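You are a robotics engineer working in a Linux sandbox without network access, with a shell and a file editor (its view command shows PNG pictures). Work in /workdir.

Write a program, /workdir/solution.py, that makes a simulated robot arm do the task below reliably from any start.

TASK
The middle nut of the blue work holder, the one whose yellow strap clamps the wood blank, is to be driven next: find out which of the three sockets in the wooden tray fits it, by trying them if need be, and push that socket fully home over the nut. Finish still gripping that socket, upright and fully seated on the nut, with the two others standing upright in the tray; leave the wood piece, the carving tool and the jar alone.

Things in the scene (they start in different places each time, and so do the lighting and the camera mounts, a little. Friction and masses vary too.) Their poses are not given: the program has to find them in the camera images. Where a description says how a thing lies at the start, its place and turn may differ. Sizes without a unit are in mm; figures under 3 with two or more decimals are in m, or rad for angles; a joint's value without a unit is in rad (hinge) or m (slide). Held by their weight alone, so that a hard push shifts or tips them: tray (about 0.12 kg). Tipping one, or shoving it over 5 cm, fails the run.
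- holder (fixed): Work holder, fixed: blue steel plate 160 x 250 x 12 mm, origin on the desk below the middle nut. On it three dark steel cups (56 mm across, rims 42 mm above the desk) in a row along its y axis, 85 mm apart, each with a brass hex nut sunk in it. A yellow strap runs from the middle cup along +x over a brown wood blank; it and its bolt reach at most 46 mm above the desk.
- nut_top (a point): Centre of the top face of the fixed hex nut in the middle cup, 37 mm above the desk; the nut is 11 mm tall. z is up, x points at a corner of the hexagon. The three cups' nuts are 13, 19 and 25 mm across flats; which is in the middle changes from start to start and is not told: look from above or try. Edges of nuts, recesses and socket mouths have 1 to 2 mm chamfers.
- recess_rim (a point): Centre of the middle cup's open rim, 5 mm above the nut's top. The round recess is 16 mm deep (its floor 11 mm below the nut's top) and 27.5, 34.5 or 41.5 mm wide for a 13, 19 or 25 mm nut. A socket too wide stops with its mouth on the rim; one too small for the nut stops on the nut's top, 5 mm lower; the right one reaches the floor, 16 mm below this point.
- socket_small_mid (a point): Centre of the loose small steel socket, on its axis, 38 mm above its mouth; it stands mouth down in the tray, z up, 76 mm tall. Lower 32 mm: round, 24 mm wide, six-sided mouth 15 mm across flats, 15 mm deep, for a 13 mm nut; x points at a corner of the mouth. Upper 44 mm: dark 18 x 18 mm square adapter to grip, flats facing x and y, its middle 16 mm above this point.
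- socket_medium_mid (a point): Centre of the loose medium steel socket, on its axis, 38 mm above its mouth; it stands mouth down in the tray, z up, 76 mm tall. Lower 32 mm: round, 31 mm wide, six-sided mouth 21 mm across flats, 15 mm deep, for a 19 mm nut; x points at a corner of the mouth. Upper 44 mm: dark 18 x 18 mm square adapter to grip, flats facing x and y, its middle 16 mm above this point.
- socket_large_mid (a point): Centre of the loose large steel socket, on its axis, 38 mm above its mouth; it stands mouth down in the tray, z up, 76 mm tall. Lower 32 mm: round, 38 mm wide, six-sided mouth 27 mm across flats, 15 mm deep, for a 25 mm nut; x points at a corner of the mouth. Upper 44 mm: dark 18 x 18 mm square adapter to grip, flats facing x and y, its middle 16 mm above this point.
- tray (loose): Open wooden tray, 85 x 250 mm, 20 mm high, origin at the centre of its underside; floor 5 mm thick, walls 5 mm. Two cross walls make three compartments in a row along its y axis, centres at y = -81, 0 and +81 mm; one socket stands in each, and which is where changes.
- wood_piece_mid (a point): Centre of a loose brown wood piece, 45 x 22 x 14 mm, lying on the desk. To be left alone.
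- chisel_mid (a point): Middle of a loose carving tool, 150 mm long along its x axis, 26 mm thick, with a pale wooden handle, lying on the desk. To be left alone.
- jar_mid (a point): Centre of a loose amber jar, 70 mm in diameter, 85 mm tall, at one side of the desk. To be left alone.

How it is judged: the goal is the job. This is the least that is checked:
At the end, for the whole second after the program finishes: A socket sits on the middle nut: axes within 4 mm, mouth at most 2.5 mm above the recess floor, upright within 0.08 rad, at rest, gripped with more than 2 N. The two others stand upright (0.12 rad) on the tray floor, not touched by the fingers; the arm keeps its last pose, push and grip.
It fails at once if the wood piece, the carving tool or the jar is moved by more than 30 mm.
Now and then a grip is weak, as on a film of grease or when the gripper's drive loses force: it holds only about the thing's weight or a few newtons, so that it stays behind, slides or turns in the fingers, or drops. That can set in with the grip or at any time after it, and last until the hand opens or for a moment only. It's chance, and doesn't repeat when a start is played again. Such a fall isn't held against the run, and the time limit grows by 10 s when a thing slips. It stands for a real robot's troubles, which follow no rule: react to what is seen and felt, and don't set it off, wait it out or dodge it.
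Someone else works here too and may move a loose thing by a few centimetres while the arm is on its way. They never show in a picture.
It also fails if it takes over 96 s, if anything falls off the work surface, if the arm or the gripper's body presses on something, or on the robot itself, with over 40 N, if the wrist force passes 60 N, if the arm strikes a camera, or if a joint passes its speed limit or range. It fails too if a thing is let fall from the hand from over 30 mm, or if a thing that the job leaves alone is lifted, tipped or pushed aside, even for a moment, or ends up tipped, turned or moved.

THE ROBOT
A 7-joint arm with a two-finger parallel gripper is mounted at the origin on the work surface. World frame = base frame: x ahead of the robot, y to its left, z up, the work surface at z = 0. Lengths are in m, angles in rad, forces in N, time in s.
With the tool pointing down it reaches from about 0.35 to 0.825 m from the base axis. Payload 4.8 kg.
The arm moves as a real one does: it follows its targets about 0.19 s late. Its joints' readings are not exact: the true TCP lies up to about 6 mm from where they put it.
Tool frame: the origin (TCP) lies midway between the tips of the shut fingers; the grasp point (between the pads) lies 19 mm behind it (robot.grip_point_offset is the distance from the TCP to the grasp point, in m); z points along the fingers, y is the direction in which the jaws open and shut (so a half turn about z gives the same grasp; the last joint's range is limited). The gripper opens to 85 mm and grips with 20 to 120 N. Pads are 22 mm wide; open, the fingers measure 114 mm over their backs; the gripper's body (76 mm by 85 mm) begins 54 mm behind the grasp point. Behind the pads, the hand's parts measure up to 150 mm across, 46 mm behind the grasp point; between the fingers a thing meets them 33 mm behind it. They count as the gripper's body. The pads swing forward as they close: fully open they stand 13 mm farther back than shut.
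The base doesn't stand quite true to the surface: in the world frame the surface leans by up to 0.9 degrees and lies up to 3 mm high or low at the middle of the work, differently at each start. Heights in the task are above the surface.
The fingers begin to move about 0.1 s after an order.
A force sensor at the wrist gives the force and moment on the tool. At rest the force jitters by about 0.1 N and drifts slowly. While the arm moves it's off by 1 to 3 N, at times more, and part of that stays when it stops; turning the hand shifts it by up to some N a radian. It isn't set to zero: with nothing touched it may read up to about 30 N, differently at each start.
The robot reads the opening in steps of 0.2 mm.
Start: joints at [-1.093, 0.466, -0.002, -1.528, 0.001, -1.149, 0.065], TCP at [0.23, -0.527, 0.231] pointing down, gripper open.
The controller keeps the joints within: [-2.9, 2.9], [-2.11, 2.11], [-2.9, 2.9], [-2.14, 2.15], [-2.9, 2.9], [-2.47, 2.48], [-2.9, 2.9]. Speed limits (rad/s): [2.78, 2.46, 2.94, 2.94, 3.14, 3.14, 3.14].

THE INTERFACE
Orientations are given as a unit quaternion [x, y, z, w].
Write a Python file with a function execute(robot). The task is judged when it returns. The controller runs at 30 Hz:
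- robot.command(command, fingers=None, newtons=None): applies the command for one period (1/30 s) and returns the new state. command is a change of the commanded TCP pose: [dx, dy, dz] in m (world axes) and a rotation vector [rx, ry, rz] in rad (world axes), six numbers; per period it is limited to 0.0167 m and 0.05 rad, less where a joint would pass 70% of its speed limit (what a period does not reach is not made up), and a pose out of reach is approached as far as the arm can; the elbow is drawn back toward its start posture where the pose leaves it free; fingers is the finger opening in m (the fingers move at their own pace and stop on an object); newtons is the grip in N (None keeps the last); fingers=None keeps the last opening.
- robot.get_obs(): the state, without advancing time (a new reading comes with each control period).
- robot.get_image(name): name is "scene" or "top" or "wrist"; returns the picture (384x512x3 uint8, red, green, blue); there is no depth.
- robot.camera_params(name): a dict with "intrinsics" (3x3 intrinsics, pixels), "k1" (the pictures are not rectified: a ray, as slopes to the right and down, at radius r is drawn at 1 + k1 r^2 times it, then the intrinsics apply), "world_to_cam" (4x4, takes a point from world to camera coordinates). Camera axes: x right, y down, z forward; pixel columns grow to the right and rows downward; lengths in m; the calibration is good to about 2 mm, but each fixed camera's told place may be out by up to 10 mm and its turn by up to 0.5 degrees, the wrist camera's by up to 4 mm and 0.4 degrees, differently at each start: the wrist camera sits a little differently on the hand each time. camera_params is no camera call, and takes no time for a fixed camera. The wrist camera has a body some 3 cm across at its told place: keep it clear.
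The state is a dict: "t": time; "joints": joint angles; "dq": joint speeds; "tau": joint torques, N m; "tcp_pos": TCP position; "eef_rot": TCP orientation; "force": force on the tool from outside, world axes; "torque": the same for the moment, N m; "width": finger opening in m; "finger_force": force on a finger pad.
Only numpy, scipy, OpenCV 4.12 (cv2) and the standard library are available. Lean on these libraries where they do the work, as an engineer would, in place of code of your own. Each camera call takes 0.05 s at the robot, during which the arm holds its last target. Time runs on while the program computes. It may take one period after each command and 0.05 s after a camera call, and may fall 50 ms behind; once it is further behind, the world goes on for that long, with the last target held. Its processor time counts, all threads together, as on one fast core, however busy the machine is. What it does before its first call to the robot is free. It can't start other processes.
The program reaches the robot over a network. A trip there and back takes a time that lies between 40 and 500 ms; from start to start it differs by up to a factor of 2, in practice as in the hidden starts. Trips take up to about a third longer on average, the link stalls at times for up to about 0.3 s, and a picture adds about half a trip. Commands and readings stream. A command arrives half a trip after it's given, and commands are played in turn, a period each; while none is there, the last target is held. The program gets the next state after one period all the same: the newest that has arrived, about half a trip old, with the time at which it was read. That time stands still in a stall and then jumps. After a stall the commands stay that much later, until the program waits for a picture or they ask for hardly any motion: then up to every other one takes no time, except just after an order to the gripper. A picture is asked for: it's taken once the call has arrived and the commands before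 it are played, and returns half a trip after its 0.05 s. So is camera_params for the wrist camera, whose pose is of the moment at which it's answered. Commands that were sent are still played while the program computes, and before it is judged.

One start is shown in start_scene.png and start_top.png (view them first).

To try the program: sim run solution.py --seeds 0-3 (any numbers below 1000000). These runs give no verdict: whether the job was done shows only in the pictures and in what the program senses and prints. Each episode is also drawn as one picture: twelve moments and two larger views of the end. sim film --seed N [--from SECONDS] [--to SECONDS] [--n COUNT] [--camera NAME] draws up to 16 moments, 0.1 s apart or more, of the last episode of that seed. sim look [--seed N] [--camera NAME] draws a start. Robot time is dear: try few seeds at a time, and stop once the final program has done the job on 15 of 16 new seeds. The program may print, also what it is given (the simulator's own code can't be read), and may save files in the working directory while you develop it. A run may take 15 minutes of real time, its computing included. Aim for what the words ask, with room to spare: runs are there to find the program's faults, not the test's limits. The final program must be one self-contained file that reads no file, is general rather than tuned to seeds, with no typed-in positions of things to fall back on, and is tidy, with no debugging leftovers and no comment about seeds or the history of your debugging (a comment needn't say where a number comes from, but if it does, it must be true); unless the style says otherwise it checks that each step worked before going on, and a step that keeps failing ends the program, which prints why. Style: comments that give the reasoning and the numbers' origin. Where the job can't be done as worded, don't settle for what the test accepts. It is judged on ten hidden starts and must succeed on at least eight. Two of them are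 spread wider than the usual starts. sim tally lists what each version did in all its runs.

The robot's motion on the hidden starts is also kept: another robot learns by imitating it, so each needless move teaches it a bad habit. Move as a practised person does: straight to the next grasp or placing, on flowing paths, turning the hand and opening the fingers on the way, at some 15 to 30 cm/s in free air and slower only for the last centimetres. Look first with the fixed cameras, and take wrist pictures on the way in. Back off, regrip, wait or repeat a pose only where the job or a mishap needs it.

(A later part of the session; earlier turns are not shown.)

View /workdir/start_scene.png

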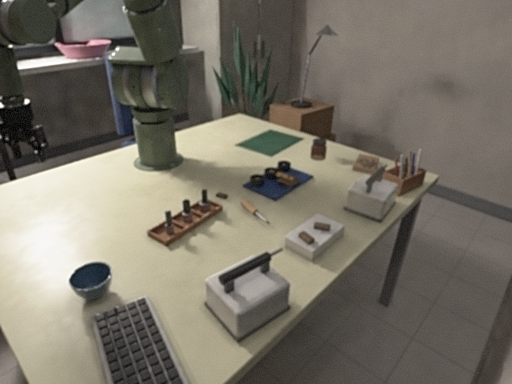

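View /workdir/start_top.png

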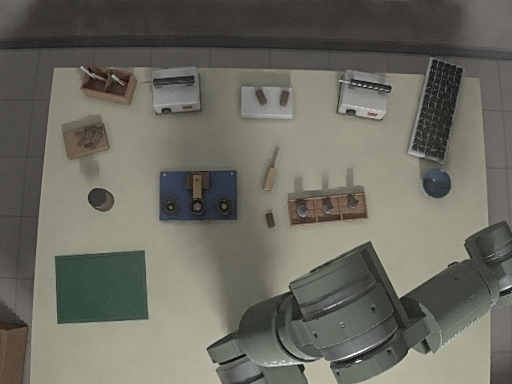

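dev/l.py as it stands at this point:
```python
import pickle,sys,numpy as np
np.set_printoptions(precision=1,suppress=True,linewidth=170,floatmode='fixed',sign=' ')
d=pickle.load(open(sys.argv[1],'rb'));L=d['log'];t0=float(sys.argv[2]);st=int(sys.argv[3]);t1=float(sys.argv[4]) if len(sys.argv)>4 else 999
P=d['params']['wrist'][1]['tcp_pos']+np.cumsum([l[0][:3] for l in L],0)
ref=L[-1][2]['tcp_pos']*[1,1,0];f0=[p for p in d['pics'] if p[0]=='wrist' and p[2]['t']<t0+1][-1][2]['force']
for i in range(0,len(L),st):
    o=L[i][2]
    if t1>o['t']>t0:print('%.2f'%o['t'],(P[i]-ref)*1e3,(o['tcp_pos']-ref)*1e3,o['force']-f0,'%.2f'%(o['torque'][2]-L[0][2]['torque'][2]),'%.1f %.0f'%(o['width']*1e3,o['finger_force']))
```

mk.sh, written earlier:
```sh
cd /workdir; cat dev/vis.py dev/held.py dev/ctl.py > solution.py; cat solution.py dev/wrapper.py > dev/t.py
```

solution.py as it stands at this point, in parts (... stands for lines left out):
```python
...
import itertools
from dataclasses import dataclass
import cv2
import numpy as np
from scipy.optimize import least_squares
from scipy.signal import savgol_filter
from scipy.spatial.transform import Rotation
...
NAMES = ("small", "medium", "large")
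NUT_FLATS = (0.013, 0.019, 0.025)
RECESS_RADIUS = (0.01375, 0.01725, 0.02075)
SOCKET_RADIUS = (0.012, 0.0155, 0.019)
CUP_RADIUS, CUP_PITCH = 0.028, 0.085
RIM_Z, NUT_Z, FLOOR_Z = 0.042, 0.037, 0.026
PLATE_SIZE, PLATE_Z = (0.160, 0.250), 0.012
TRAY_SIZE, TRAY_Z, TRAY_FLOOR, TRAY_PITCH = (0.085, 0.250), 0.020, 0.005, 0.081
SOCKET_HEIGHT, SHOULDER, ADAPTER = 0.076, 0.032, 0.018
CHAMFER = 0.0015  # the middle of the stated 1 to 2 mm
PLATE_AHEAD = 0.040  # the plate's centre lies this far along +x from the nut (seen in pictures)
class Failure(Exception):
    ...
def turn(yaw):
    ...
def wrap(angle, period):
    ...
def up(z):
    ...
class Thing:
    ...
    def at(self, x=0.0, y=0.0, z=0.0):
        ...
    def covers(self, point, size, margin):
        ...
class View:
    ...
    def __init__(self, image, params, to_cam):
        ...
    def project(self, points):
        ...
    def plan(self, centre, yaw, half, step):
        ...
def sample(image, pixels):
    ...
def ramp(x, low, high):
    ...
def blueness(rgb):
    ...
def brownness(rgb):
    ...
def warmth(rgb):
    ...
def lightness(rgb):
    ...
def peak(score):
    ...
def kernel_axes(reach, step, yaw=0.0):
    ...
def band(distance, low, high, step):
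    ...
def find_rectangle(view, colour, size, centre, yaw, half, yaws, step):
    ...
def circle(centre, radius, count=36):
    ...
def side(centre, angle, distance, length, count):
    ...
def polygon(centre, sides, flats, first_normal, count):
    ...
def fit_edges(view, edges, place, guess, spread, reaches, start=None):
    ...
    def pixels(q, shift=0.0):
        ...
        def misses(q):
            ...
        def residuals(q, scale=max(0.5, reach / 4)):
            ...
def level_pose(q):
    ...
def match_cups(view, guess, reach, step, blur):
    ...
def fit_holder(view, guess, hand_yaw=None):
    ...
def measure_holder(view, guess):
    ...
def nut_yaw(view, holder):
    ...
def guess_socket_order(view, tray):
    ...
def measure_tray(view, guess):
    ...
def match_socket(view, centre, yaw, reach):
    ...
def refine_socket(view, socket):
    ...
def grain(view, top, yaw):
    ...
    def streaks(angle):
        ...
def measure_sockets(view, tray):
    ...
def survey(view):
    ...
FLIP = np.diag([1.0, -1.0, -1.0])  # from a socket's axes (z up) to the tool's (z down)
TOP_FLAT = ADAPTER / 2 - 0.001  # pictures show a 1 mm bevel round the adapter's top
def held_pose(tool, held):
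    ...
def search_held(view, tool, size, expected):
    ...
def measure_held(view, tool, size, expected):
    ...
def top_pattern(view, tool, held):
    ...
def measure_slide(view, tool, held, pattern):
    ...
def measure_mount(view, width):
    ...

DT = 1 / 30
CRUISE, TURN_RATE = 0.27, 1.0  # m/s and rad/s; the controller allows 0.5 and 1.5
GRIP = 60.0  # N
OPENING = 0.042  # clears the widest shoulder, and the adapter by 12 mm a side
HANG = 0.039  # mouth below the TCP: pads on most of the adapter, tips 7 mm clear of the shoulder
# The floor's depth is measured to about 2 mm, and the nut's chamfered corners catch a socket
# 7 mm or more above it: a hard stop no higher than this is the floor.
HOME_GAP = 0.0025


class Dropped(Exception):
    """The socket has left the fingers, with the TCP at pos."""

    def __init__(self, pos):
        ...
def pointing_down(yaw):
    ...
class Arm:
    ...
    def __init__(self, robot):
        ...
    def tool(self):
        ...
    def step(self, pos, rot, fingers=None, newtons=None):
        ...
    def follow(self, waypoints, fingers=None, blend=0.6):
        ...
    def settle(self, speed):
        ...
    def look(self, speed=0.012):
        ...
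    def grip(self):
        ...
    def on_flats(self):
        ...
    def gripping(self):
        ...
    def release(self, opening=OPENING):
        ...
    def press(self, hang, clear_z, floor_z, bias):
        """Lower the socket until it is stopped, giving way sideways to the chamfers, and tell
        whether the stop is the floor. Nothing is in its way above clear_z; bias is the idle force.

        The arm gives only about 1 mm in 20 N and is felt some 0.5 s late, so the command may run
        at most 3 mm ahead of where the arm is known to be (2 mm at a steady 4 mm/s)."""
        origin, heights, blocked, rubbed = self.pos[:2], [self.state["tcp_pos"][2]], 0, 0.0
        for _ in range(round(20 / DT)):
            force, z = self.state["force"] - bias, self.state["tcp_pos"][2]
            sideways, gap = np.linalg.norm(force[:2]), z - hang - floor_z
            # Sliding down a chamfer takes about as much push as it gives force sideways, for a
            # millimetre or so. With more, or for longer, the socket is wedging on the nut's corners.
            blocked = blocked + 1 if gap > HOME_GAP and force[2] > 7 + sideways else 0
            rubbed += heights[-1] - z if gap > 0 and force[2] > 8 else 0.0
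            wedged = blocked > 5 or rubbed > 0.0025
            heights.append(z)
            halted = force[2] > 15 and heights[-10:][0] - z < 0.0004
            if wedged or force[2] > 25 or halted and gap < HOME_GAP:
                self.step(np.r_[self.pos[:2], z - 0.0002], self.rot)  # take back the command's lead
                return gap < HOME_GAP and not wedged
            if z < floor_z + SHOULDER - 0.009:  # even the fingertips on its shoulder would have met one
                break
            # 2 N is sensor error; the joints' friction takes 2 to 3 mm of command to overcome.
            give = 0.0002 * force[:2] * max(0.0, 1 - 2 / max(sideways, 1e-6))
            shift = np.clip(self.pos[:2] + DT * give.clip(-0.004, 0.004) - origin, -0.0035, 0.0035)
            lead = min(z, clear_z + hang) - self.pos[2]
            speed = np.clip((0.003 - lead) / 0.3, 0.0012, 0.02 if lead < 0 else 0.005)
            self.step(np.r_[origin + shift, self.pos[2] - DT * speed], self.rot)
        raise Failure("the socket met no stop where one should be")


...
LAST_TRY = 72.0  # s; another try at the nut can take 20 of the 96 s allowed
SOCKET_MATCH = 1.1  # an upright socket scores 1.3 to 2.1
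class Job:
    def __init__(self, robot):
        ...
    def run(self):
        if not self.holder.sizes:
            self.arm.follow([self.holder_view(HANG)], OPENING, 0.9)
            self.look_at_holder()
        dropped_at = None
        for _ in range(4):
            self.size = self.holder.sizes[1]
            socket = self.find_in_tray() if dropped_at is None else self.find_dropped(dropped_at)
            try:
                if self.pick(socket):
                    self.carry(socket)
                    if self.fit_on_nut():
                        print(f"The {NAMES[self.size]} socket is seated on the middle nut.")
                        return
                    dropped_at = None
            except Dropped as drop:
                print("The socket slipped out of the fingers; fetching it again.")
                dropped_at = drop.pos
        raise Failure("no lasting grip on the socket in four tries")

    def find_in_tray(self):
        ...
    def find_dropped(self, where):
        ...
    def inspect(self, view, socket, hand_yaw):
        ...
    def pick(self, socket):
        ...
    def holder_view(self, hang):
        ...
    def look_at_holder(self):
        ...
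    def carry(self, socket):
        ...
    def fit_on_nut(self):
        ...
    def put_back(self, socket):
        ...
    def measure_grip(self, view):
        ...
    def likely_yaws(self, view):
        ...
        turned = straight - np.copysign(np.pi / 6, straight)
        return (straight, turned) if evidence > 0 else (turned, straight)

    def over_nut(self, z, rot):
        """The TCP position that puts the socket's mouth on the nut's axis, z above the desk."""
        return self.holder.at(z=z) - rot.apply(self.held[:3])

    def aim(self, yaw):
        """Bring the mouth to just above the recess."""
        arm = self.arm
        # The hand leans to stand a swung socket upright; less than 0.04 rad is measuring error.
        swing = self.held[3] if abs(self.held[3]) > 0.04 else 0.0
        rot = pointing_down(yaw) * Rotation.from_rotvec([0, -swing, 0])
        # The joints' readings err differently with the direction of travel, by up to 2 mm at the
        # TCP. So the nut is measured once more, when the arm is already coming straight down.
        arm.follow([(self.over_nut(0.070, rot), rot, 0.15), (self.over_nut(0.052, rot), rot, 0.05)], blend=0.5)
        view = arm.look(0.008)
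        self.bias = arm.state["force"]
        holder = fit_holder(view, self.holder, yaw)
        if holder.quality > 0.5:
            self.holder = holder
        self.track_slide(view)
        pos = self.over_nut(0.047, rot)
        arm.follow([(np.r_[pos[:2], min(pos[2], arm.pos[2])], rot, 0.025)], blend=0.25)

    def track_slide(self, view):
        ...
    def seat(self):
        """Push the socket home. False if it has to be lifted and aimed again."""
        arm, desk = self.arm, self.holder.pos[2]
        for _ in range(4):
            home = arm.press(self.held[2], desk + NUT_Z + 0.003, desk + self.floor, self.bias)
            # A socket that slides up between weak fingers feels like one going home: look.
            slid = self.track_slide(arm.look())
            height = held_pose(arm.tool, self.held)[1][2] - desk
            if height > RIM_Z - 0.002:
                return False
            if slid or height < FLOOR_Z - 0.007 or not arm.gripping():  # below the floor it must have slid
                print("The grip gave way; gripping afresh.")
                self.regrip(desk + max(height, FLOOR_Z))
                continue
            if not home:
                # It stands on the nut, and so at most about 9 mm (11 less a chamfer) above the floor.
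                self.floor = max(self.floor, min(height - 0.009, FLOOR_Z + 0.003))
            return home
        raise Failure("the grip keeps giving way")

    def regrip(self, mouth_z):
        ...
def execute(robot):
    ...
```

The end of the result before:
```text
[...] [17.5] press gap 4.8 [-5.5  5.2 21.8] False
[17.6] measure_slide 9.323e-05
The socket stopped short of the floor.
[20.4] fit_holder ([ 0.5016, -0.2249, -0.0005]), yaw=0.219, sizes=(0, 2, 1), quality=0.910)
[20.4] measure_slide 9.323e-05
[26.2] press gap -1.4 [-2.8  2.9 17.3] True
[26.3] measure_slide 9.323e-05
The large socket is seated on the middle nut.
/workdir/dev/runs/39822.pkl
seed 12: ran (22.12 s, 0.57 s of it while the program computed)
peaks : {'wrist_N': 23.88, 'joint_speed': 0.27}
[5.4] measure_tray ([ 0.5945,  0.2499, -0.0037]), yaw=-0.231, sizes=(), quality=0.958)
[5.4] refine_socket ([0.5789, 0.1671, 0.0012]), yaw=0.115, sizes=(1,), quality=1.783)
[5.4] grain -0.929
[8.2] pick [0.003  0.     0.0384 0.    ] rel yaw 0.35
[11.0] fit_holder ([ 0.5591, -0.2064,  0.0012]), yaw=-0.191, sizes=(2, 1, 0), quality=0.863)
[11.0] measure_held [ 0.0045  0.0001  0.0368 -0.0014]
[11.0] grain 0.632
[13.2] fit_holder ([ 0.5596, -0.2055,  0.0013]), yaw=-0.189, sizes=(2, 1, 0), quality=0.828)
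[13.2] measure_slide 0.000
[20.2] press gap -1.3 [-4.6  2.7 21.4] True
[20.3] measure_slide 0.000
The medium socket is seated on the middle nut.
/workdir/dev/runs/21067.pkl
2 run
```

```bash
cd /workdir; python3 dev/l.py dev/runs/34739.pkl 13.3 7; echo;  python3 dev/l.py dev/runs/84965.pkl 14.8 9
```

```text
13.53 [  0.4   0.8  84.8] [  0.1   0.0  99.4] [ 0.2 -0.6  0.4] 0.76 17.3 62
13.75 [  0.4   0.8  84.7] [  0.2   0.0  89.9] [ 0.3 -0.6  0.2] 0.77 17.3 62
13.97 [  0.4   0.8  84.7] [ 0.6 -0.7 85.9] [-0.1 -0.3  0.1] 0.78 17.3 62
14.72 [  0.4   0.8  84.4] [  0.6   0.3  85.3] [-0.3 -0.3  0.2] 0.78 17.3 62
14.97 [-0.6  1.2 80.3] [  0.6   0.3  85.3] [-0.2 -0.3  0.2] 0.78 17.3 62
15.21 [-0.7  1.2 77.4] [  1.0   0.2  84.9] [-0.5 -0.4  0.1] 0.78 17.3 62
15.43 [-0.7  1.2 73.4] [  1.4   0.2  81.8] [ 0.1 -0.3  0.0] 0.79 17.3 62
15.67 [-0.7  1.2 72.0] [  2.0   0.1  79.5] [-0.0 -0.7  0.2] 0.78 17.3 62
15.90 [-0.7  1.2 70.9] [  1.6   0.2  76.0] [-0.4 -0.7 -0.0] 0.78 17.3 62
16.14 [-0.7  1.2 70.4] [-0.4  0.7 72.8] [-0.2 -0.3  0.2] 0.79 17.3 62
16.37 [-0.7  1.2 69.9] [-0.4  0.7 72.1] [ 0.0 -0.4  0.1] 0.78 17.3 62
16.61 [-0.7  1.2 69.1] [-0.9  0.9 71.0] [ 0.0 -0.6  0.1] 0.78 17.3 62
16.83 [-0.7  1.2 68.3] [-1.2  1.0 70.3] [-0.1 -0.4  0.3] 0.79 17.3 62
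17.06 [-0.7  1.2 67.6] [-1.5  1.0 69.6] [-0.1 -0.4  0.3] 0.79 17.3 62
17.30 [-0.7  1.2 66.8] [-1.8  1.1 68.6] [ 0.0 -0.3  0.4] 0.79 17.3 62
17.53 [-0.7  1.2 65.9] [-2.0  1.1 67.8] [-0.1 -0.3 -0.0] 0.78 17.3 62
17.77 [-0.7  1.2 65.0] [-2.1  1.2 66.9] [-0.1 -0.2 -0.2] 0.78 17.3 62
18.00 [-0.7  1.2 64.2] [-1.3  1.0 66.4] [ 0.1 -0.4 -0.0] 0.77 17.3 62
18.24 [-0.7  1.2 63.7] [-0.5  0.8 65.9] [-0.3 -0.3  0.2] 0.79 17.3 62
18.47 [-0.7  1.2 63.0] [-0.6  0.8 65.0] [ 0.1 -0.2  0.1] 0.78 17.3 62
18.70 [-0.7  1.2 62.2] [-0.8  0.8 64.2] [-0.1 -0.1  0.2] 0.78 17.3 62
18.93 [-0.7  1.2 61.4] [-0.8  0.8 63.5] [-0.0 -0.4  0.2] 0.79 17.3 62
19.17 [-0.7  1.2 60.7] [-0.5  0.7 62.9] [-2.7 -1.0  0.2] 0.78 17.3 62
19.39 [-0.7  1.2 60.1] [-0.4  0.4 62.3] [-3.1 -1.6  0.7] 0.78 17.3 62
19.62 [-0.8  1.1 59.4] [-0.3  0.5 61.6] [-4.3 -2.0  0.8] 0.78 17.3 62
19.86 [-0.9  1.1 58.8] [-0.3  0.5 61.0] [-5.0 -2.4  1.2] 0.77 17.3 62
20.10 [-1.0  1.0 58.1] [-0.3  0.4 60.3] [-5.2 -2.3  1.2] 0.78 17.3 62
20.32 [-1.2  1.0 57.5] [-0.2  0.3 59.7] [-5.1 -2.4  1.0] 0.78 17.3 62
20.57 [-1.3  0.9 56.9] [-0.2  0.3 59.2] [-5.7 -1.9  1.4] 0.78 17.3 62
20.81 [-1.5  0.9 56.4] [-0.2  0.2 58.6] [-6.6 -1.2  1.4] 0.79 17.3 62
21.03 [-1.7  0.8 55.8] [-0.2  0.2 58.2] [-7.2 -0.5  1.6] 0.80 17.3 62
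21.27 [-2.0  0.8 55.3] [-0.2  0.2 57.7] [-7.9  0.1  1.8] 0.79 17.3 62
21.50 [-2.3  0.8 54.8] [-0.1  0.1 57.3] [-9.2  1.0  2.0] 0.80 17.3 62
21.73 [-2.6  0.9 54.4] [-0.1  0.1 56.9] [-10.5   1.7   2.2] 0.80 17.3 62
21.97 [-3.0  1.0 54.1] [-0.1  0.1 56.7] [-12.2   2.4   4.9] 0.81 17.3 62
22.20 [-3.6  1.1 53.8] [-0.0  0.1 56.7] [-14.3   3.8   7.3] 0.81 17.3 63
22.44 [-4.2  1.3 53.5] [  0.1   0.1  56.6] [-16.7   4.8   8.7] 0.81 17.3 63
22.68 [-4.2  1.5 53.2] [  0.1   0.0  56.7] [-19.1   5.6   7.2] 0.83 17.3 63

14.96 [-0.6  1.5 89.2] [ 2.2 -0.8 93.7] [ 0.2  0.6 -0.4] -0.74 17.3 59
15.26 [-0.6  1.5 89.2] [  1.1   3.4  89.9] [-0.0  0.4  0.2] -0.73 17.3 59
15.56 [-0.6  1.5 89.2] [-0.9  1.6 88.1] [-0.1  0.4  0.1] -0.74 17.3 59
16.25 [-0.4  0.7 85.8] [-0.3  1.0 90.2] [-0.0  0.1 -0.1] -0.73 17.3 59
16.54 [-0.3  0.7 81.5] [  0.4   0.2  89.2] [-0.1  0.3  0.1] -0.74 17.3 59
16.84 [-0.3  0.7 78.0] [ 0.8 -0.3 85.9] [-0.1  0.2  0.2] -0.73 17.3 59
17.14 [-0.3  0.7 76.6] [-0.6  0.4 78.4] [-0.2  0.3  0.0] -0.74 17.3 59
17.44 [-0.3  0.7 75.4] [-0.3  0.3 77.3] [-0.3  0.4  0.1] -0.74 17.3 59
17.74 [-0.3  0.7 74.3] [-0.2  0.2 76.4] [-0.3  0.3  0.2] -0.72 17.3 59
18.05 [-0.3  0.7 73.4] [-0.1  0.2 75.5] [-0.2  0.0  0.2] -0.73 17.3 59
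18.34 [-0.3  0.7 72.6] [-0.0  0.1 74.8] [-0.1  0.2  0.2] -0.74 17.3 59
18.65 [-0.3  0.7 71.5] [-0.3  0.3 73.1] [-0.5  0.2 -0.1] -0.74 17.3 59
18.95 [-0.3  0.7 70.4] [-0.2  0.2 72.4] [ 0.0  0.0  0.1] -0.74 17.3 59
19.24 [-0.3  0.7 69.5] [-0.2  0.2 71.3] [ 0.0  0.2 -0.1] -0.74 17.3 59
19.55 [-0.3  0.7 68.2] [-0.2  0.3 70.2] [-0.1  0.2  0.0] -0.74 17.3 59
19.84 [-0.3  0.7 67.3] [-0.2  0.2 69.3] [-0.6  0.5  0.1] -0.73 17.3 59
20.14 [-0.3  0.7 66.1] [-0.2  0.3 68.0] [-0.2  0.5  0.0] -0.74 17.3 59
20.45 [-0.3  0.7 65.1] [-0.2  0.2 67.1] [-0.5  0.6 -0.2] -0.74 17.3 59
20.74 [-0.3  0.7 64.0] [-0.2  0.3 65.9] [-0.4  0.4  0.2] -0.75 17.3 59
21.05 [-0.3  0.7 63.0] [-0.2  0.2 64.9] [-0.5  0.1  0.0] -0.75 17.3 59
21.34 [-0.3  0.7 61.9] [-0.2  0.2 63.8] [-0.4  0.1  0.0] -0.74 17.3 59
21.64 [-0.3  0.7 60.9] [-0.2  0.2 62.8] [-0.2  0.1  0.7] -0.74 17.3 59
21.95 [-0.4  0.7 60.1] [-0.1  0.0 62.7] [-4.7  3.8 15.7] -0.73 17.3 61
```

```bash
cd /workdir; python3 - <<'E'
s=open('dev/ctl.py').read()
s=s.replace("# 2 N is sensor error; the joints' friction takes 2 to 3 mm of command to overcome.","# 2 N is sensor error. Giving way faster than this reverses joints, which then stick.")
s=s.replace("give = 0.0002 *","give = 0.00008 *").replace("give.clip(-0.004, 0.004) - origin, -0.0035, 0.0035)","give.clip(-0.001, 0.001) - origin, -0.0025, 0.0025)")
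s=s.replace("# 7 mm or more above it","# 6 mm or more above it")
s=s.replace('''                        print(f"The {NAMES[self.size]} socket is seated on the middle nut.")
''','''                        print(f"The {NAMES[self.size]} socket is seated on the middle nut, its mouth "
                              f"{1000 * (self.mouth_height() - FLOOR_Z):+.1f} mm from where the floor was seen.")
''')
s=s.replace("height = held_pose(arm.tool, self.held)[1][2] - desk","height = self.mouth_height()")
s=s.replace('''    def aim(self, yaw)''','''    def mouth_height(self):
        return held_pose(self.arm.tool, self.held)[1][2] - self.holder.pos[2]

    def aim(self, yaw)''')
open('dev/ctl.py','w').write(s)
E
sh dev/mk.sh; cat solution.py
```

```text
"""Find the socket that fits the holder's middle nut and push it home.

The top camera finds the holder and the tray and tells the nut's size. A wrist picture on the way
in gives the socket's place and turn. Two more, at the holder, show the socket in the fingers and
the nut together, so that errors of the camera and the arm cancel. The last centimetres go by feel.
"""
import itertools
from dataclasses import dataclass

import cv2
import numpy as np
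from scipy.optimize import least_squares
from scipy.signal import savgol_filter
from scipy.spatial.transform import Rotation

cv2.setNumThreads(1)  # the time of all threads is charged, so more of them gain nothing

# Sizes from the task (m). The tuples are indexed small, medium, large.
NAMES = ("small", "medium", "large")
NUT_FLATS = (0.013, 0.019, 0.025)
RECESS_RADIUS = (0.01375, 0.01725, 0.02075)
SOCKET_RADIUS = (0.012, 0.0155, 0.019)
CUP_RADIUS, CUP_PITCH = 0.028, 0.085
RIM_Z, NUT_Z, FLOOR_Z = 0.042, 0.037, 0.026
PLATE_SIZE, PLATE_Z = (0.160, 0.250), 0.012
TRAY_SIZE, TRAY_Z, TRAY_FLOOR, TRAY_PITCH = (0.085, 0.250), 0.020, 0.005, 0.081
SOCKET_HEIGHT, SHOULDER, ADAPTER = 0.076, 0.032, 0.018
CHAMFER = 0.0015  # the middle of the stated 1 to 2 mm
PLATE_AHEAD = 0.040  # the plate's centre lies this far along +x from the nut (seen in pictures)


class Failure(Exception):
    """A step that cannot be completed; the message says why."""


def turn(yaw):
    c, s = np.cos(yaw), np.sin(yaw)
    return np.array([[c, -s, 0.0], [s, c, 0.0], [0.0, 0.0, 1.0]])


def wrap(angle, period):
    return (angle + period / 2) % period - period / 2


def up(z):
    return np.array([0.0, 0.0, z])


@dataclass
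class Thing:
    """A found thing: the origin (on the desk; a socket's mouth), its yaw and the sizes it holds."""
    pos: np.ndarray
    yaw: float
    sizes: tuple = ()
    quality: float = 0.0

    def at(self, x=0.0, y=0.0, z=0.0):
        return self.pos + turn(self.yaw) @ (x, y, z)

    def covers(self, point, size, margin):
        """Whether point lies over a rectangle of this size about the origin."""
        return (abs(turn(-self.yaw) @ (point - self.pos))[:2] < np.array(size) / 2 + margin).all()


# ---------------------------------------------------------------- pictures

class View:
    """A picture with the camera model that goes with it."""

    def __init__(self, image, params, to_cam):
        # Every picture has something black in it (the hand, the recesses), so its darkest level is haze.
        self.image = (image.astype(np.float32) - float(np.percentile(image[::3, ::3], 0.3))).clip(0)
        self.K, self.k1 = np.asarray(params["intrinsics"]), params["k1"]
        self.to_cam = np.asarray(to_cam)
        self.eye = np.linalg.inv(self.to_cam)[:3, 3]

    def project(self, points):
        cam = points @ self.to_cam[:3, :3].T + self.to_cam[:3, 3]
        ray = cam[..., :2] / cam[..., 2:]
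        ray = ray * (1 + self.k1 * (ray * ray).sum(-1, keepdims=True))
        return ray * np.diag(self.K)[:2] + self.K[:2, 2]

    def plan(self, centre, yaw, half, step):
        """The picture redrawn to scale on the level plane through centre, and each cell's place.
        Rows run along the turned x axis, columns along y."""
        nx, ny = (round(h / step) for h in half)
        grid = np.mgrid[-nx:nx + 1, -ny:ny + 1, 0:1][..., 0].transpose(1, 2, 0) * step
        places = centre + grid @ turn(yaw).T
        return sample(self.image, self.project(places)), places


def sample(image, pixels):
    return cv2.remap(image, pixels.astype(np.float32), None, cv2.INTER_LINEAR,
                     borderMode=cv2.BORDER_REPLICATE)


def ramp(x, low, high):
    return np.clip((x - low) / (high - low), 0, 1).astype(np.float32)


# Colours are judged by ratios, which shadows and exposure leave nearly alone. The constant
# keeps the noise of black pixels from counting as colour.
def blueness(rgb):
    return ramp((rgb[..., 2] - rgb[..., 0]) / (rgb.sum(-1) + 30), 0.03, 0.10)


def brownness(rgb):
    return ramp((rgb[..., 0] - rgb[..., 1]) / (rgb.sum(-1) + 30), 0.02, 0.075)


def warmth(rgb):
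    return (rgb[..., 0] - rgb[..., 2]) / (rgb.sum(-1) + 30)


def lightness(rgb):
    return np.log(rgb[..., 0] + 20)


def peak(score):
    return np.unravel_index(np.argmax(score), score.shape)


def kernel_axes(reach, step, yaw=0.0):
    n = int(np.ceil(reach / step))
    x, y = np.mgrid[-n:n + 1, -n:n + 1] * step
    return x * np.cos(yaw) + y * np.sin(yaw), y * np.cos(yaw) - x * np.sin(yaw)


def band(distance, low, high, step):
    """A kernel that averages over the cells whose distance lies between low and high."""
    weight = ramp(distance, low - step / 2, low + step / 2) - ramp(distance, high - step / 2, high + step / 2)
    return weight / weight.sum()


def find_rectangle(view, colour, size, centre, yaw, half, yaws, step):
    """The best place for a rectangle filled with a colour that stops at its border."""
    plan, places = view.plan(centre, yaw, half, step)
    mask = colour(plan)
    best = Thing(centre, yaw, quality=-1.0)
    for angle in yaws:
        x, y = kernel_axes(np.hypot(*size) / 2 + 0.02, step, angle)
        outside = np.maximum(abs(x) - size[0] / 2, abs(y) - size[1] / 2)
        kernel = band(outside, -0.03, 0, step) - 0.5 * band(outside, 0, 0.015, step)
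        score = cv2.filter2D(mask, -1, kernel, borderType=cv2.BORDER_CONSTANT)
        cell = peak(score)
        if score[cell] > best.quality:
            best = Thing(places[cell], yaw + angle, quality=float(score[cell]))
    return best


def circle(centre, radius, count=36):
    """Points on a level circle, and their outward normals."""
    a = np.linspace(0, 2 * np.pi, count, endpoint=False)
    normals = np.c_[np.cos(a), np.sin(a), 0 * a]
    return centre + radius * normals, normals


def side(centre, angle, distance, length, count):
    """Points on a straight level edge whose outward normal points along angle."""
    normal, along = turn(angle).T[:2]
    points = centre + distance * normal + np.linspace(-0.5, 0.5, count)[:, None] * length * along
    return points, np.tile(normal, (count, 1))


def polygon(centre, sides, flats, first_normal, count):
    length = 0.7 * flats * np.tan(np.pi / sides)  # the corners are rounded: leave them out
    parts = [side(centre, first_normal + 2 * np.pi * k / sides, flats / 2, length, count)
             for k in range(sides)]
    return tuple(np.vstack(p) for p in zip(*parts))


def fit_edges(view, edges, place, guess, spread, reaches, start=None):
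    """Fit a model's edges to the picture.

    edges: (points, normals, image, sign, slack) in the model's frame. The edge is looked for in
        image, falling outward (sign -1), rising (+1) or either way (0). It may lie about slack
        (m) outside the model all round, which absorbs chamfers and blur.
    place: maps the parameters to the model's (rotation, position).
    guess, spread: the parameters' prior; the search begins there unless start is given.
    reaches: each round's search distance (pixels).
    Returns the parameters and, for each edge, the share of its points found within a pixel.
    """
    points, normals = (np.vstack([e[k] for e in edges]) for k in (0, 1))
    group = np.concatenate([np.full(len(e[0]), k) for k, e in enumerate(edges)])
    slack = np.array([e[4] for e in edges])
    tangents = np.cross([0, 0, 1.0], normals)
    n = len(guess)

    def pixels(q, shift=0.0):
        rotation, position = place(q[:n] * spread + guess)
        grown = points + normals * (q[n:] * slack)[group, None]
        return view.project((grown + shift) @ rotation.T + position)

    q = np.r_[np.zeros(n) if start is None else (start - guess) / spread, np.zeros(len(edges))]
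    for reach in reaches:
        here = pixels(q)
        along = pixels(q, 1e-4 * tangents) - here
        along /= np.linalg.norm(along, axis=1, keepdims=True)
        across = along[:, ::-1] * (1, -1)
        across *= np.sign(((pixels(q, 1e-4 * normals) - here) * across).sum(1))[:, None]
        offsets = np.arange(-reach - 0.5, reach + 0.51, 0.25)
        probes = here[:, None] + offsets[:, None] * across[:, None]
        slope = np.zeros((len(here), len(offsets) - 4))
        for k, (_, _, image, sign, _) in enumerate(edges):
            mine = group == k
            profile = sum(sample(image, probes[mine] + s * along[mine, None]) for s in (-1, 0, 1))
            change = profile[:, 4:] - profile[:, :-4]
            slope[mine] = sign * change if sign else np.linalg.norm(np.atleast_3d(change), axis=2)
            slope[mine] /= np.median(slope[mine].max(1).clip(0)) + 1e-6
        offsets = offsets[2:-2]
        best = np.argmax(slope * (1 - 0.4 * (offsets / reach) ** 2), axis=1)
        weight = np.clip(slope[np.arange(len(best)), best], 0, 1)
        weight *= (best > 0) & (best < len(offsets) - 1)
        weight *= ((here > 3) & (here < np.array(view.image.shape[1::-1]) - 4)).all(1)
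        found = here + offsets[best, None] * across

        def misses(q):
            return ((pixels(q) - found) * across).sum(1)

        def residuals(q, scale=max(0.5, reach / 4)):
            miss = misses(q)  # a Cauchy loss, on the edges only: highlights and hidden parts drop out
            return np.r_[weight * np.sign(miss) * np.sqrt(np.log1p((miss / scale) ** 2)), q]

        q = least_squares(residuals, q, method="lm", ftol=1e-3, xtol=1e-3, x_scale=1.0).x
    good = (abs(misses(q)) < 1) & (weight > 0.3)
    return q[:n] * spread + guess, np.bincount(group, good) / np.bincount(group)


def level_pose(q):
    return turn(q[3]), q[:3]


# ---------------------------------------------------------------- the holder

def match_cups(view, guess, reach, step, blur):
    """Find the row of cups near guess, and which nut is in which: a bright nut, a black gap and
    a grey rim, whose radii tell the size. quality is the lead over the best other middle nut."""
    margin = CUP_RADIUS + reach + 0.012
    plan, places = view.plan(guess.at(z=NUT_Z + 0.002), guess.yaw, (margin, CUP_PITCH + margin), step)
    radius = np.hypot(*kernel_axes(CUP_RADIUS, step))
    mask = (radius < CUP_RADIUS - 0.003).astype(np.float32)
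    scores = []
    for flats, recess in zip(NUT_FLATS, RECESS_RADIUS):
        model = (1 - ramp(radius, 0.51 * flats - blur, 0.51 * flats + blur)
                 + 0.55 * ramp(radius, recess - blur, recess + blur))
        score = cv2.matchTemplate(lightness(plan), model, cv2.TM_CCOEFF_NORMED, mask=mask)
        scores.append(np.nan_to_num(score, posinf=0, neginf=0))
    edge = len(radius) // 2
    places = places[edge:-edge, edge:-edge]
    # The outer cups get 9 mm of play, for the errors in the guessed yaw and height.
    play, pitch = round(0.009 / step), round(CUP_PITCH / step)
    loose = [cv2.dilate(s, np.ones((2 * play + 1, play + 1), np.uint8)) for s in scores]
    trials = []
    for order in itertools.permutations(range(3)):
        total = loose[order[0]][:, :-2 * pitch] + scores[order[1]][:, pitch:-pitch] + loose[order[2]][:, 2 * pitch:]
        trials.append((float(total.max()), order, peak(total)))
    total, order, (row, column) = max(trials)
    if total < 1.2:
        return None
    ends = []
    for size, c in ((order[0], column), (order[2], column + 2 * pitch)):
        window = np.s_[max(row - play, 0):row + play + 1, max(c - play, 0):c + play + 1]
        ends.append(places[window][peak(scores[size][window])])
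    span = ends[1] - ends[0]
    lead = total - max(t[0] for t in trials if t[1][1] != order[1])
    pos = places[row, column + pitch] - up(NUT_Z + 0.002)
    return Thing(pos, np.arctan2(-span[0], span[1]), order, lead)


def fit_holder(view, guess, hand_yaw=None):
    """Refine the holder's pose on the cups' rings. The 170 mm between the outer cups give the
    distance, and with it the height of the desk there. hand_yaw is given when the hand is over
    the nut: the socket then hides all but the middle cup's front, and the fingers what lies behind."""
    light, warm, colour = lightness(view.image), warmth(view.image), np.log(view.image + 20)
    edges, over = [], hand_yaw is not None
    for k, size in enumerate(guess.sizes):
        rings = [(RIM_Z - CHAMFER, RECESS_RADIUS[size], light, 1),
                 (RIM_Z - 0.001, CUP_RADIUS, colour, 0),
                 (NUT_Z - CHAMFER, 0.52 * NUT_FLATS[size], light, -1),  # the hexagon's mean radius
                 (NUT_Z, NUT_FLATS[size] / 4, warm, 1)]  # the stud's grey end, half as wide as the nut
        for z, radius, image, sign in rings[:2] if over and k == 1 else rings:
            points, normals = circle(np.array([0, (k - 1) * CUP_PITCH, z]), radius)
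            if over:
                seen = points @ turn(hand_yaw - guess.yaw)[:, 0] > (0.002 if k == 1 else -0.027)
                points, normals = points[seen], normals[seen]
            if len(points) > 5:
                edges.append((points, normals, image, sign, 0.0005))
    q, shares = fit_edges(view, edges, level_pose, np.r_[guess.pos, guess.yaw],
                          np.array([0.01, 0.01, 0.01, 0.1]), (7, 3, 2))
    return Thing(q[:3], q[3], guess.sizes, float(shares.mean()))


def measure_holder(view, guess):
    """The holder from a wrist picture with all three nuts in sight, or None."""
    rough = match_cups(view, guess, 0.04, 0.0015, 0.0012)
    holder = rough and fit_holder(view, rough)
    return holder if holder and holder.quality > 0.55 else None


def nut_yaw(view, holder):
    """The direction of a corner of the middle nut: the phase of the sixth harmonic of the
    brightness round its edge. Highlights put that out by up to 0.1 rad, so within that of the
    holder's own axis, which is known far better, the axis is taken."""
    ring, normals = circle(holder.at(z=NUT_Z - CHAMFER), 0.54 * NUT_FLATS[holder.sizes[1]], 72)
    shine = sample(lightness(view.image), view.project(ring)[None])[0]
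    offset = wrap(np.angle(shine @ (normals[:, 0] + 1j * normals[:, 1]) ** 6) / 6 - holder.yaw, np.pi / 3)
    return holder.yaw + (offset if abs(offset) > 0.12 else 0.0)


# ---------------------------------------------------------------- the tray and the sockets

def guess_socket_order(view, tray):
    """From afar: the more steel hides a compartment's wood, the larger the socket in it."""
    steel = []
    for k in (-1, 0, 1):
        plan, _ = view.plan(tray.at(y=k * TRAY_PITCH, z=TRAY_FLOOR + SHOULDER), tray.yaw, (0.028, 0.028), 0.002)
        steel.append(-brownness(plan).sum())
    return tuple(int(k) for k in np.argsort(np.argsort(steel)))


def measure_tray(view, guess):
    """The tray from a wrist picture; the size of its outline gives the height of the desk."""
    rough = find_rectangle(view, brownness, TRAY_SIZE, guess.at(z=TRAY_Z), guess.yaw,
                           (0.13, 0.21), np.arange(-0.42, 0.43, 0.06), 0.005)
    if rough.quality < 0.35:
        return None
    eye = turn(-rough.yaw) @ (view.eye - rough.pos)
    wood = brownness(cv2.GaussianBlur(view.image, (0, 0), 0.8))
< truncated lines 329-633 >
...y run
        at most 3 mm ahead of where the arm is known to be (2 mm at a steady 4 mm/s)."""
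        origin, heights, blocked, rubbed = self.pos[:2], [self.state["tcp_pos"][2]], 0, 0.0
        for _ in range(round(20 / DT)):
            force, z = self.state["force"] - bias, self.state["tcp_pos"][2]
            sideways, gap = np.linalg.norm(force[:2]), z - hang - floor_z
            # Sliding down a chamfer takes about as much push as it gives force sideways, for a
            # millimetre or so. With more, or for longer, the socket is wedging on the nut's corners.
            blocked = blocked + 1 if gap > HOME_GAP and force[2] > 7 + sideways else 0
            rubbed += heights[-1] - z if gap > 0 and force[2] > 8 else 0.0
            wedged = blocked > 5 or rubbed > 0.0025
            heights.append(z)
            halted = force[2] > 15 and heights[-10:][0] - z < 0.0004
            if wedged or force[2] > 25 or halted and gap < HOME_GAP:
                self.step(np.r_[self.pos[:2], z - 0.0002], self.rot)  # take back the command's lead
                return gap < HOME_GAP and not wedged
            if z < floor_z + SHOULDER - 0.009:  # even the fingertips on its shoulder would have met one
                break
            # 2 N is sensor error. Giving way faster than this reverses joints, which then stick.
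            give = 0.00008 * force[:2] * max(0.0, 1 - 2 / max(sideways, 1e-6))
            shift = np.clip(self.pos[:2] + DT * give.clip(-0.001, 0.001) - origin, -0.0025, 0.0025)
            lead = min(z, clear_z + hang) - self.pos[2]
            speed = np.clip((0.003 - lead) / 0.3, 0.0012, 0.02 if lead < 0 else 0.005)
            self.step(np.r_[origin + shift, self.pos[2] - DT * speed], self.rot)
        raise Failure("the socket met no stop where one should be")


# ---------------------------------------------------------------- the job

LAST_TRY = 72.0  # s; another try at the nut can take 20 of the 96 s allowed
SOCKET_MATCH = 1.1  # an upright socket scores 1.3 to 2.1


class Job:
    def __init__(self, robot):
        params = robot.camera_params("top")
        top = View(robot.get_image("top"), params, params["world_to_cam"])
        self.arm = Arm(robot)
        self.holder, self.tray = survey(top)
        self.sockets = []  # as last seen in the tray, by size
        self.size = None  # of the socket in hand
        self.grain = 0.0  # the evidence that its x axis is the hand's, see grain
        self.held = None  # how it is held, see held_pose
        self.pattern = None  # of its top, see top_pattern
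        self.bias = None  # the force reading with nothing touched
        self.floor = FLOOR_Z  # the recess floor's height, as seen or felt

    def run(self):
        if not self.holder.sizes:
            self.arm.follow([self.holder_view(HANG)], OPENING, 0.9)
            self.look_at_holder()
        dropped_at = None
        for _ in range(4):
            self.size = self.holder.sizes[1]
            socket = self.find_in_tray() if dropped_at is None else self.find_dropped(dropped_at)
            try:
                if self.pick(socket):
                    self.carry(socket)
                    if self.fit_on_nut():
                        print(f"The {NAMES[self.size]} socket is seated on the middle nut, its mouth "
                              f"{1000 * (self.mouth_height() - FLOOR_Z):+.1f} mm from where the floor was seen.")
                        return
                    dropped_at = None
            except Dropped as drop:
                print("The socket slipped out of the fingers; fetching it again.")
                dropped_at = drop.pos
        raise Failure("no lasting grip on the socket in four tries")

    def find_in_tray(self):
        """Fly to just above the tray, toward the likely compartment but with all three in view.
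        The socket is located only from there, as someone may have moved things meanwhile."""
        for attempt in range(3):
            slot = (self.tray.sizes.index(self.size) - 1) * TRAY_PITCH
            spot = self.tray.at(x=-0.02, y=0.55 * slot, z=0.125 + 0.04 * attempt)
            self.arm.follow([(spot, pointing_down(self.tray.yaw), CRUISE)], OPENING, 0.9)
            view = self.arm.look()
            tray = measure_tray(view, self.tray)
            if tray is None:
                continue
            sockets = measure_sockets(view, tray)
            tray.sizes = tuple(sorted(range(3), key=lambda s: (turn(-tray.yaw) @ sockets[s].pos)[1]))
            self.tray = tray
            if tray.quality > 0.65 and sockets[self.size].quality > SOCKET_MATCH:
                self.sockets = sockets
                sockets[self.size] = self.inspect(view, sockets[self.size], tray.yaw)
                return sockets[self.size]
        raise Failure(f"the {NAMES[self.size]} socket isn't to be seen upright in the tray")

    def find_dropped(self, where):
        """Look for the socket under the place where it left the fingers."""
        holder = self.holder
        if self.tray.covers(where, TRAY_SIZE, 0.01):
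            return self.find_in_tray()
        in_cup = np.linalg.norm((where - holder.pos)[:2]) < 0.015
        nearer = min(self.tray, holder, key=lambda thing: np.linalg.norm(thing.pos - where))
        # In the cup it stands on the floor or, 7 mm higher, on the nut's corners.
        below = Thing(holder.at(z=FLOOR_Z + 0.004) if in_cup else np.r_[where[:2], nearer.pos[2]], holder.yaw)
        self.arm.follow([(below.at(x=-0.03, z=0.14), pointing_down(below.yaw), CRUISE)], OPENING)
        view = self.arm.look()
        socket = match_socket(view, below.pos, below.yaw, 0.012 if in_cup else 0.07)[self.size]
        on_plate = Thing(holder.at(x=PLATE_AHEAD), holder.yaw).covers(socket.pos, PLATE_SIZE, 0.0)
        if socket.quality < SOCKET_MATCH or on_plate and not in_cup:
            raise Failure("the dropped socket isn't standing upright on the desk or in the cup")
        return self.inspect(view, socket, below.yaw)

    def inspect(self, view, socket, hand_yaw):
        """The socket's exact pose, with the yaw of the flats that need the least turn of the hand."""
        socket = refine_socket(view, socket)
        socket.yaw = hand_yaw + wrap(socket.yaw - hand_yaw, np.pi / 2)
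        self.grain = grain(view, socket.at(z=SOCKET_HEIGHT), socket.yaw)
        return socket

    def pick(self, socket):
        arm, rot = self.arm, pointing_down(socket.yaw)
        above = (socket.at(z=SOCKET_HEIGHT + 0.028), rot, 0.15)
        arm.follow([above, (socket.at(z=HANG + 0.012), rot, 0.13), (socket.at(z=HANG - 0.001), rot, 0.05)],
                   OPENING, 0.5)
        arm.settle(0.06)
        for _ in range(2):
            if arm.grip():
                # The pads centre the socket between them; along them it stays where it was seen.
                mouth = np.linalg.inv(arm.tool) @ np.r_[socket.pos, 1]
                self.held = np.array([mouth[0], 0.0, mouth[2], 0.0])
                return True
            missed = not arm.on_flats()
            print("The fingers missed the adapter's flats." if missed else "The grip is weak.")
            arm.release()
            if missed:
                break
        arm.follow([above])
        return False

    def holder_view(self, hang):
        """A waypoint 62 mm short of the nut, with the mouth 32 mm higher than the strap: there the
        socket hides none of the cups, and its own outline shows against the desk."""
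        return self.holder.at(x=-0.062, z=0.078 + hang), pointing_down(self.holder.yaw), CRUISE

    def look_at_holder(self):
        for attempt in range(3):
            if attempt:
                self.arm.follow([(self.arm.pos + up(0.025), self.arm.rot, 0.15)])
            view = self.arm.look(0.03)
            holder = measure_holder(view, self.holder)
            if holder:
                self.holder = holder
                return view
        raise Failure("the wrist camera doesn't show the holder's three nuts")

    def carry(self, socket):
        """Lift and go straight to the holder, 30 mm above any socket within 60 mm of the way."""
        arm = self.arm
        goal, rot, _ = self.holder_view(HANG)
        way = goal[:2] - socket.pos[:2]
        to_way = turn(-np.arctan2(way[1], way[0]))
        others = [to_way @ (other.pos - socket.pos) for other in self.sockets if other.sizes != socket.sizes]
        beyond = [along + 0.05 for along, across, _ in others if along > 0 and abs(across) < 0.06]
        lifted = socket.at(z=HANG + (SOCKET_HEIGHT + 0.03 if beyond else 0.075))
        route = [(lifted, arm.rot, 0.18)]
        if beyond:
            share = min(max(beyond) / np.linalg.norm(way), 0.9)
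            partly = Rotation.from_rotvec(share * (rot * arm.rot.inv()).as_rotvec()) * arm.rot
            route.append((lifted + np.r_[share * way, 0], partly, CRUISE))
        arm.follow(route + [(goal, rot, CRUISE)], blend=0.7)

    def fit_on_nut(self):
        """Seat the socket, at either of the two turns its hexagon may need. False if it proves to
        be the wrong socket and is put back."""
        arm, yaws = self.arm, None
        for attempt in range(4):
            if attempt:
                # Turning while down on the nut drags the socket against the recess: lift it clear.
                route = [(np.r_[arm.pos[:2], self.holder.pos[2] + 0.066 + self.held[2]], arm.rot, 0.08)]
                arm.follow(route + ([self.holder_view(self.held[2])] if attempt == 2 else []), blend=0.4)
            if attempt in (0, 2):
                view = self.look_at_holder()
                self.bias = arm.state["force"]
                if self.holder.sizes[1] != self.size:
                    print("Seen close up, the nut needs another socket; putting this one back.")
                    self.put_back(self.sockets[self.size])
                    return False
                self.measure_grip(view)
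                yaws = yaws or self.likely_yaws(view)
            self.aim(yaws[attempt % 2])
            if self.seat():
                return True
            print("The socket stopped short of the floor.")
            if arm.state["t"] > LAST_TRY:
                break
        raise Failure("the socket wouldn't go home on the nut")

    def put_back(self, socket):
        arm, hang, rot = self.arm, self.held[2], pointing_down(socket.yaw)
        above = socket.at(z=SOCKET_HEIGHT + 0.03 + hang)
        arm.follow([(np.r_[arm.pos[:2], above[2]], arm.rot, 0.15), (above, rot, CRUISE),
                    (socket.at(z=hang + 0.015), rot, 0.1)])
        arm.press(hang, socket.pos[2] + 0.005, socket.pos[2], self.bias)
        arm.release()
        arm.follow([(socket.at(z=SOCKET_HEIGHT + 0.03), rot, 0.15)])

    def measure_grip(self, view):
        held = measure_held(view, self.arm.tool, self.size, self.held)
        if held is None:
            print("The socket's mouth doesn't show clearly; going by where it was gripped.")
        else:
            self.held = held
        self.pattern = top_pattern(view, self.arm.tool, self.held)

    def likely_yaws(self, view):
        """The two yaws of the hand that may line the mouth up with the nut, the likelier first."""
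        rotation, mouth = held_pose(self.arm.tool, self.held)
        evidence = self.grain + grain(view, mouth + rotation @ up(SOCKET_HEIGHT), self.holder.yaw)
        straight = nut_yaw(view, self.holder)
        turned = straight - np.copysign(np.pi / 6, straight)
        return (straight, turned) if evidence > 0 else (turned, straight)

    def over_nut(self, z, rot):
        """The TCP position that puts the socket's mouth on the nut's axis, z above the desk."""
        return self.holder.at(z=z) - rot.apply(self.held[:3])

    def mouth_height(self):
        return held_pose(self.arm.tool, self.held)[1][2] - self.holder.pos[2]

    def aim(self, yaw):
        """Bring the mouth to just above the recess."""
        arm = self.arm
        # The hand leans to stand a swung socket upright; less than 0.04 rad is measuring error.
        swing = self.held[3] if abs(self.held[3]) > 0.04 else 0.0
        rot = pointing_down(yaw) * Rotation.from_rotvec([0, -swing, 0])
        # The joints' readings err differently with the direction of travel, by up to 2 mm at the
        # TCP. So the nut is measured once more, when the arm is already coming straight down.
        arm.follow([(self.over_nut(0.070, rot), rot, 0.15), (self.over_nut(0.052, rot), rot, 0.05)], blend=0.5)
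        view = arm.look(0.008)
        self.bias = arm.state["force"]
        holder = fit_holder(view, self.holder, yaw)
        if holder.quality > 0.5:
            self.holder = holder
        self.track_slide(view)
        pos = self.over_nut(0.047, rot)
        arm.follow([(np.r_[pos[:2], min(pos[2], arm.pos[2])], rot, 0.025)], blend=0.25)

    def track_slide(self, view):
        """Update how far the socket hangs out of the fingers; True if that has changed."""
        slide = measure_slide(view, self.arm.tool, self.held, self.pattern)
        slid = abs(slide) > 0.0017
        if slid:
            print(f"The socket has slid {1000 * slide:.0f} mm in the fingers.")
            self.held[2] += slide
        self.pattern = top_pattern(view, self.arm.tool, self.held)
        return slid

    def seat(self):
        """Push the socket home. False if it has to be lifted and aimed again."""
        arm, desk = self.arm, self.holder.pos[2]
        for _ in range(4):
            home = arm.press(self.held[2], desk + NUT_Z + 0.003, desk + self.floor, self.bias)
            # A socket that slides up between weak fingers feels like one going home: look.
            slid = self.track_slide(arm.look())
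            height = self.mouth_height()
            if height > RIM_Z - 0.002:
                return False
            if slid or height < FLOOR_Z - 0.007 or not arm.gripping():  # below the floor it must have slid
                print("The grip gave way; gripping afresh.")
                self.regrip(desk + max(height, FLOOR_Z))
                continue
            if not home:
                # It stands on the nut, and so at most about 9 mm (11 less a chamfer) above the floor.
                self.floor = max(self.floor, min(height - 0.009, FLOOR_Z + 0.003))
            return home
        raise Failure("the grip keeps giving way")

    def regrip(self, mouth_z):
        """Let go of the socket, which the cup keeps upright, and grip it at the usual height."""
        arm = self.arm
        arm.release(ADAPTER + 0.012)
        arm.follow([(np.r_[arm.pos[:2], mouth_z + HANG - 0.001], arm.rot, 0.05)], blend=0.3)
        arm.settle(0.02)
        if not arm.grip() and not arm.on_flats():
            raise Failure("the socket in the cup couldn't be gripped again")
        self.held[2] = arm.state["tcp_pos"][2] - mouth_z
        self.track_slide(arm.look())


def execute(robot):
    try:
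        Job(robot).run()
    except Failure as why:
        print(f"Stopped: {why}.")
```

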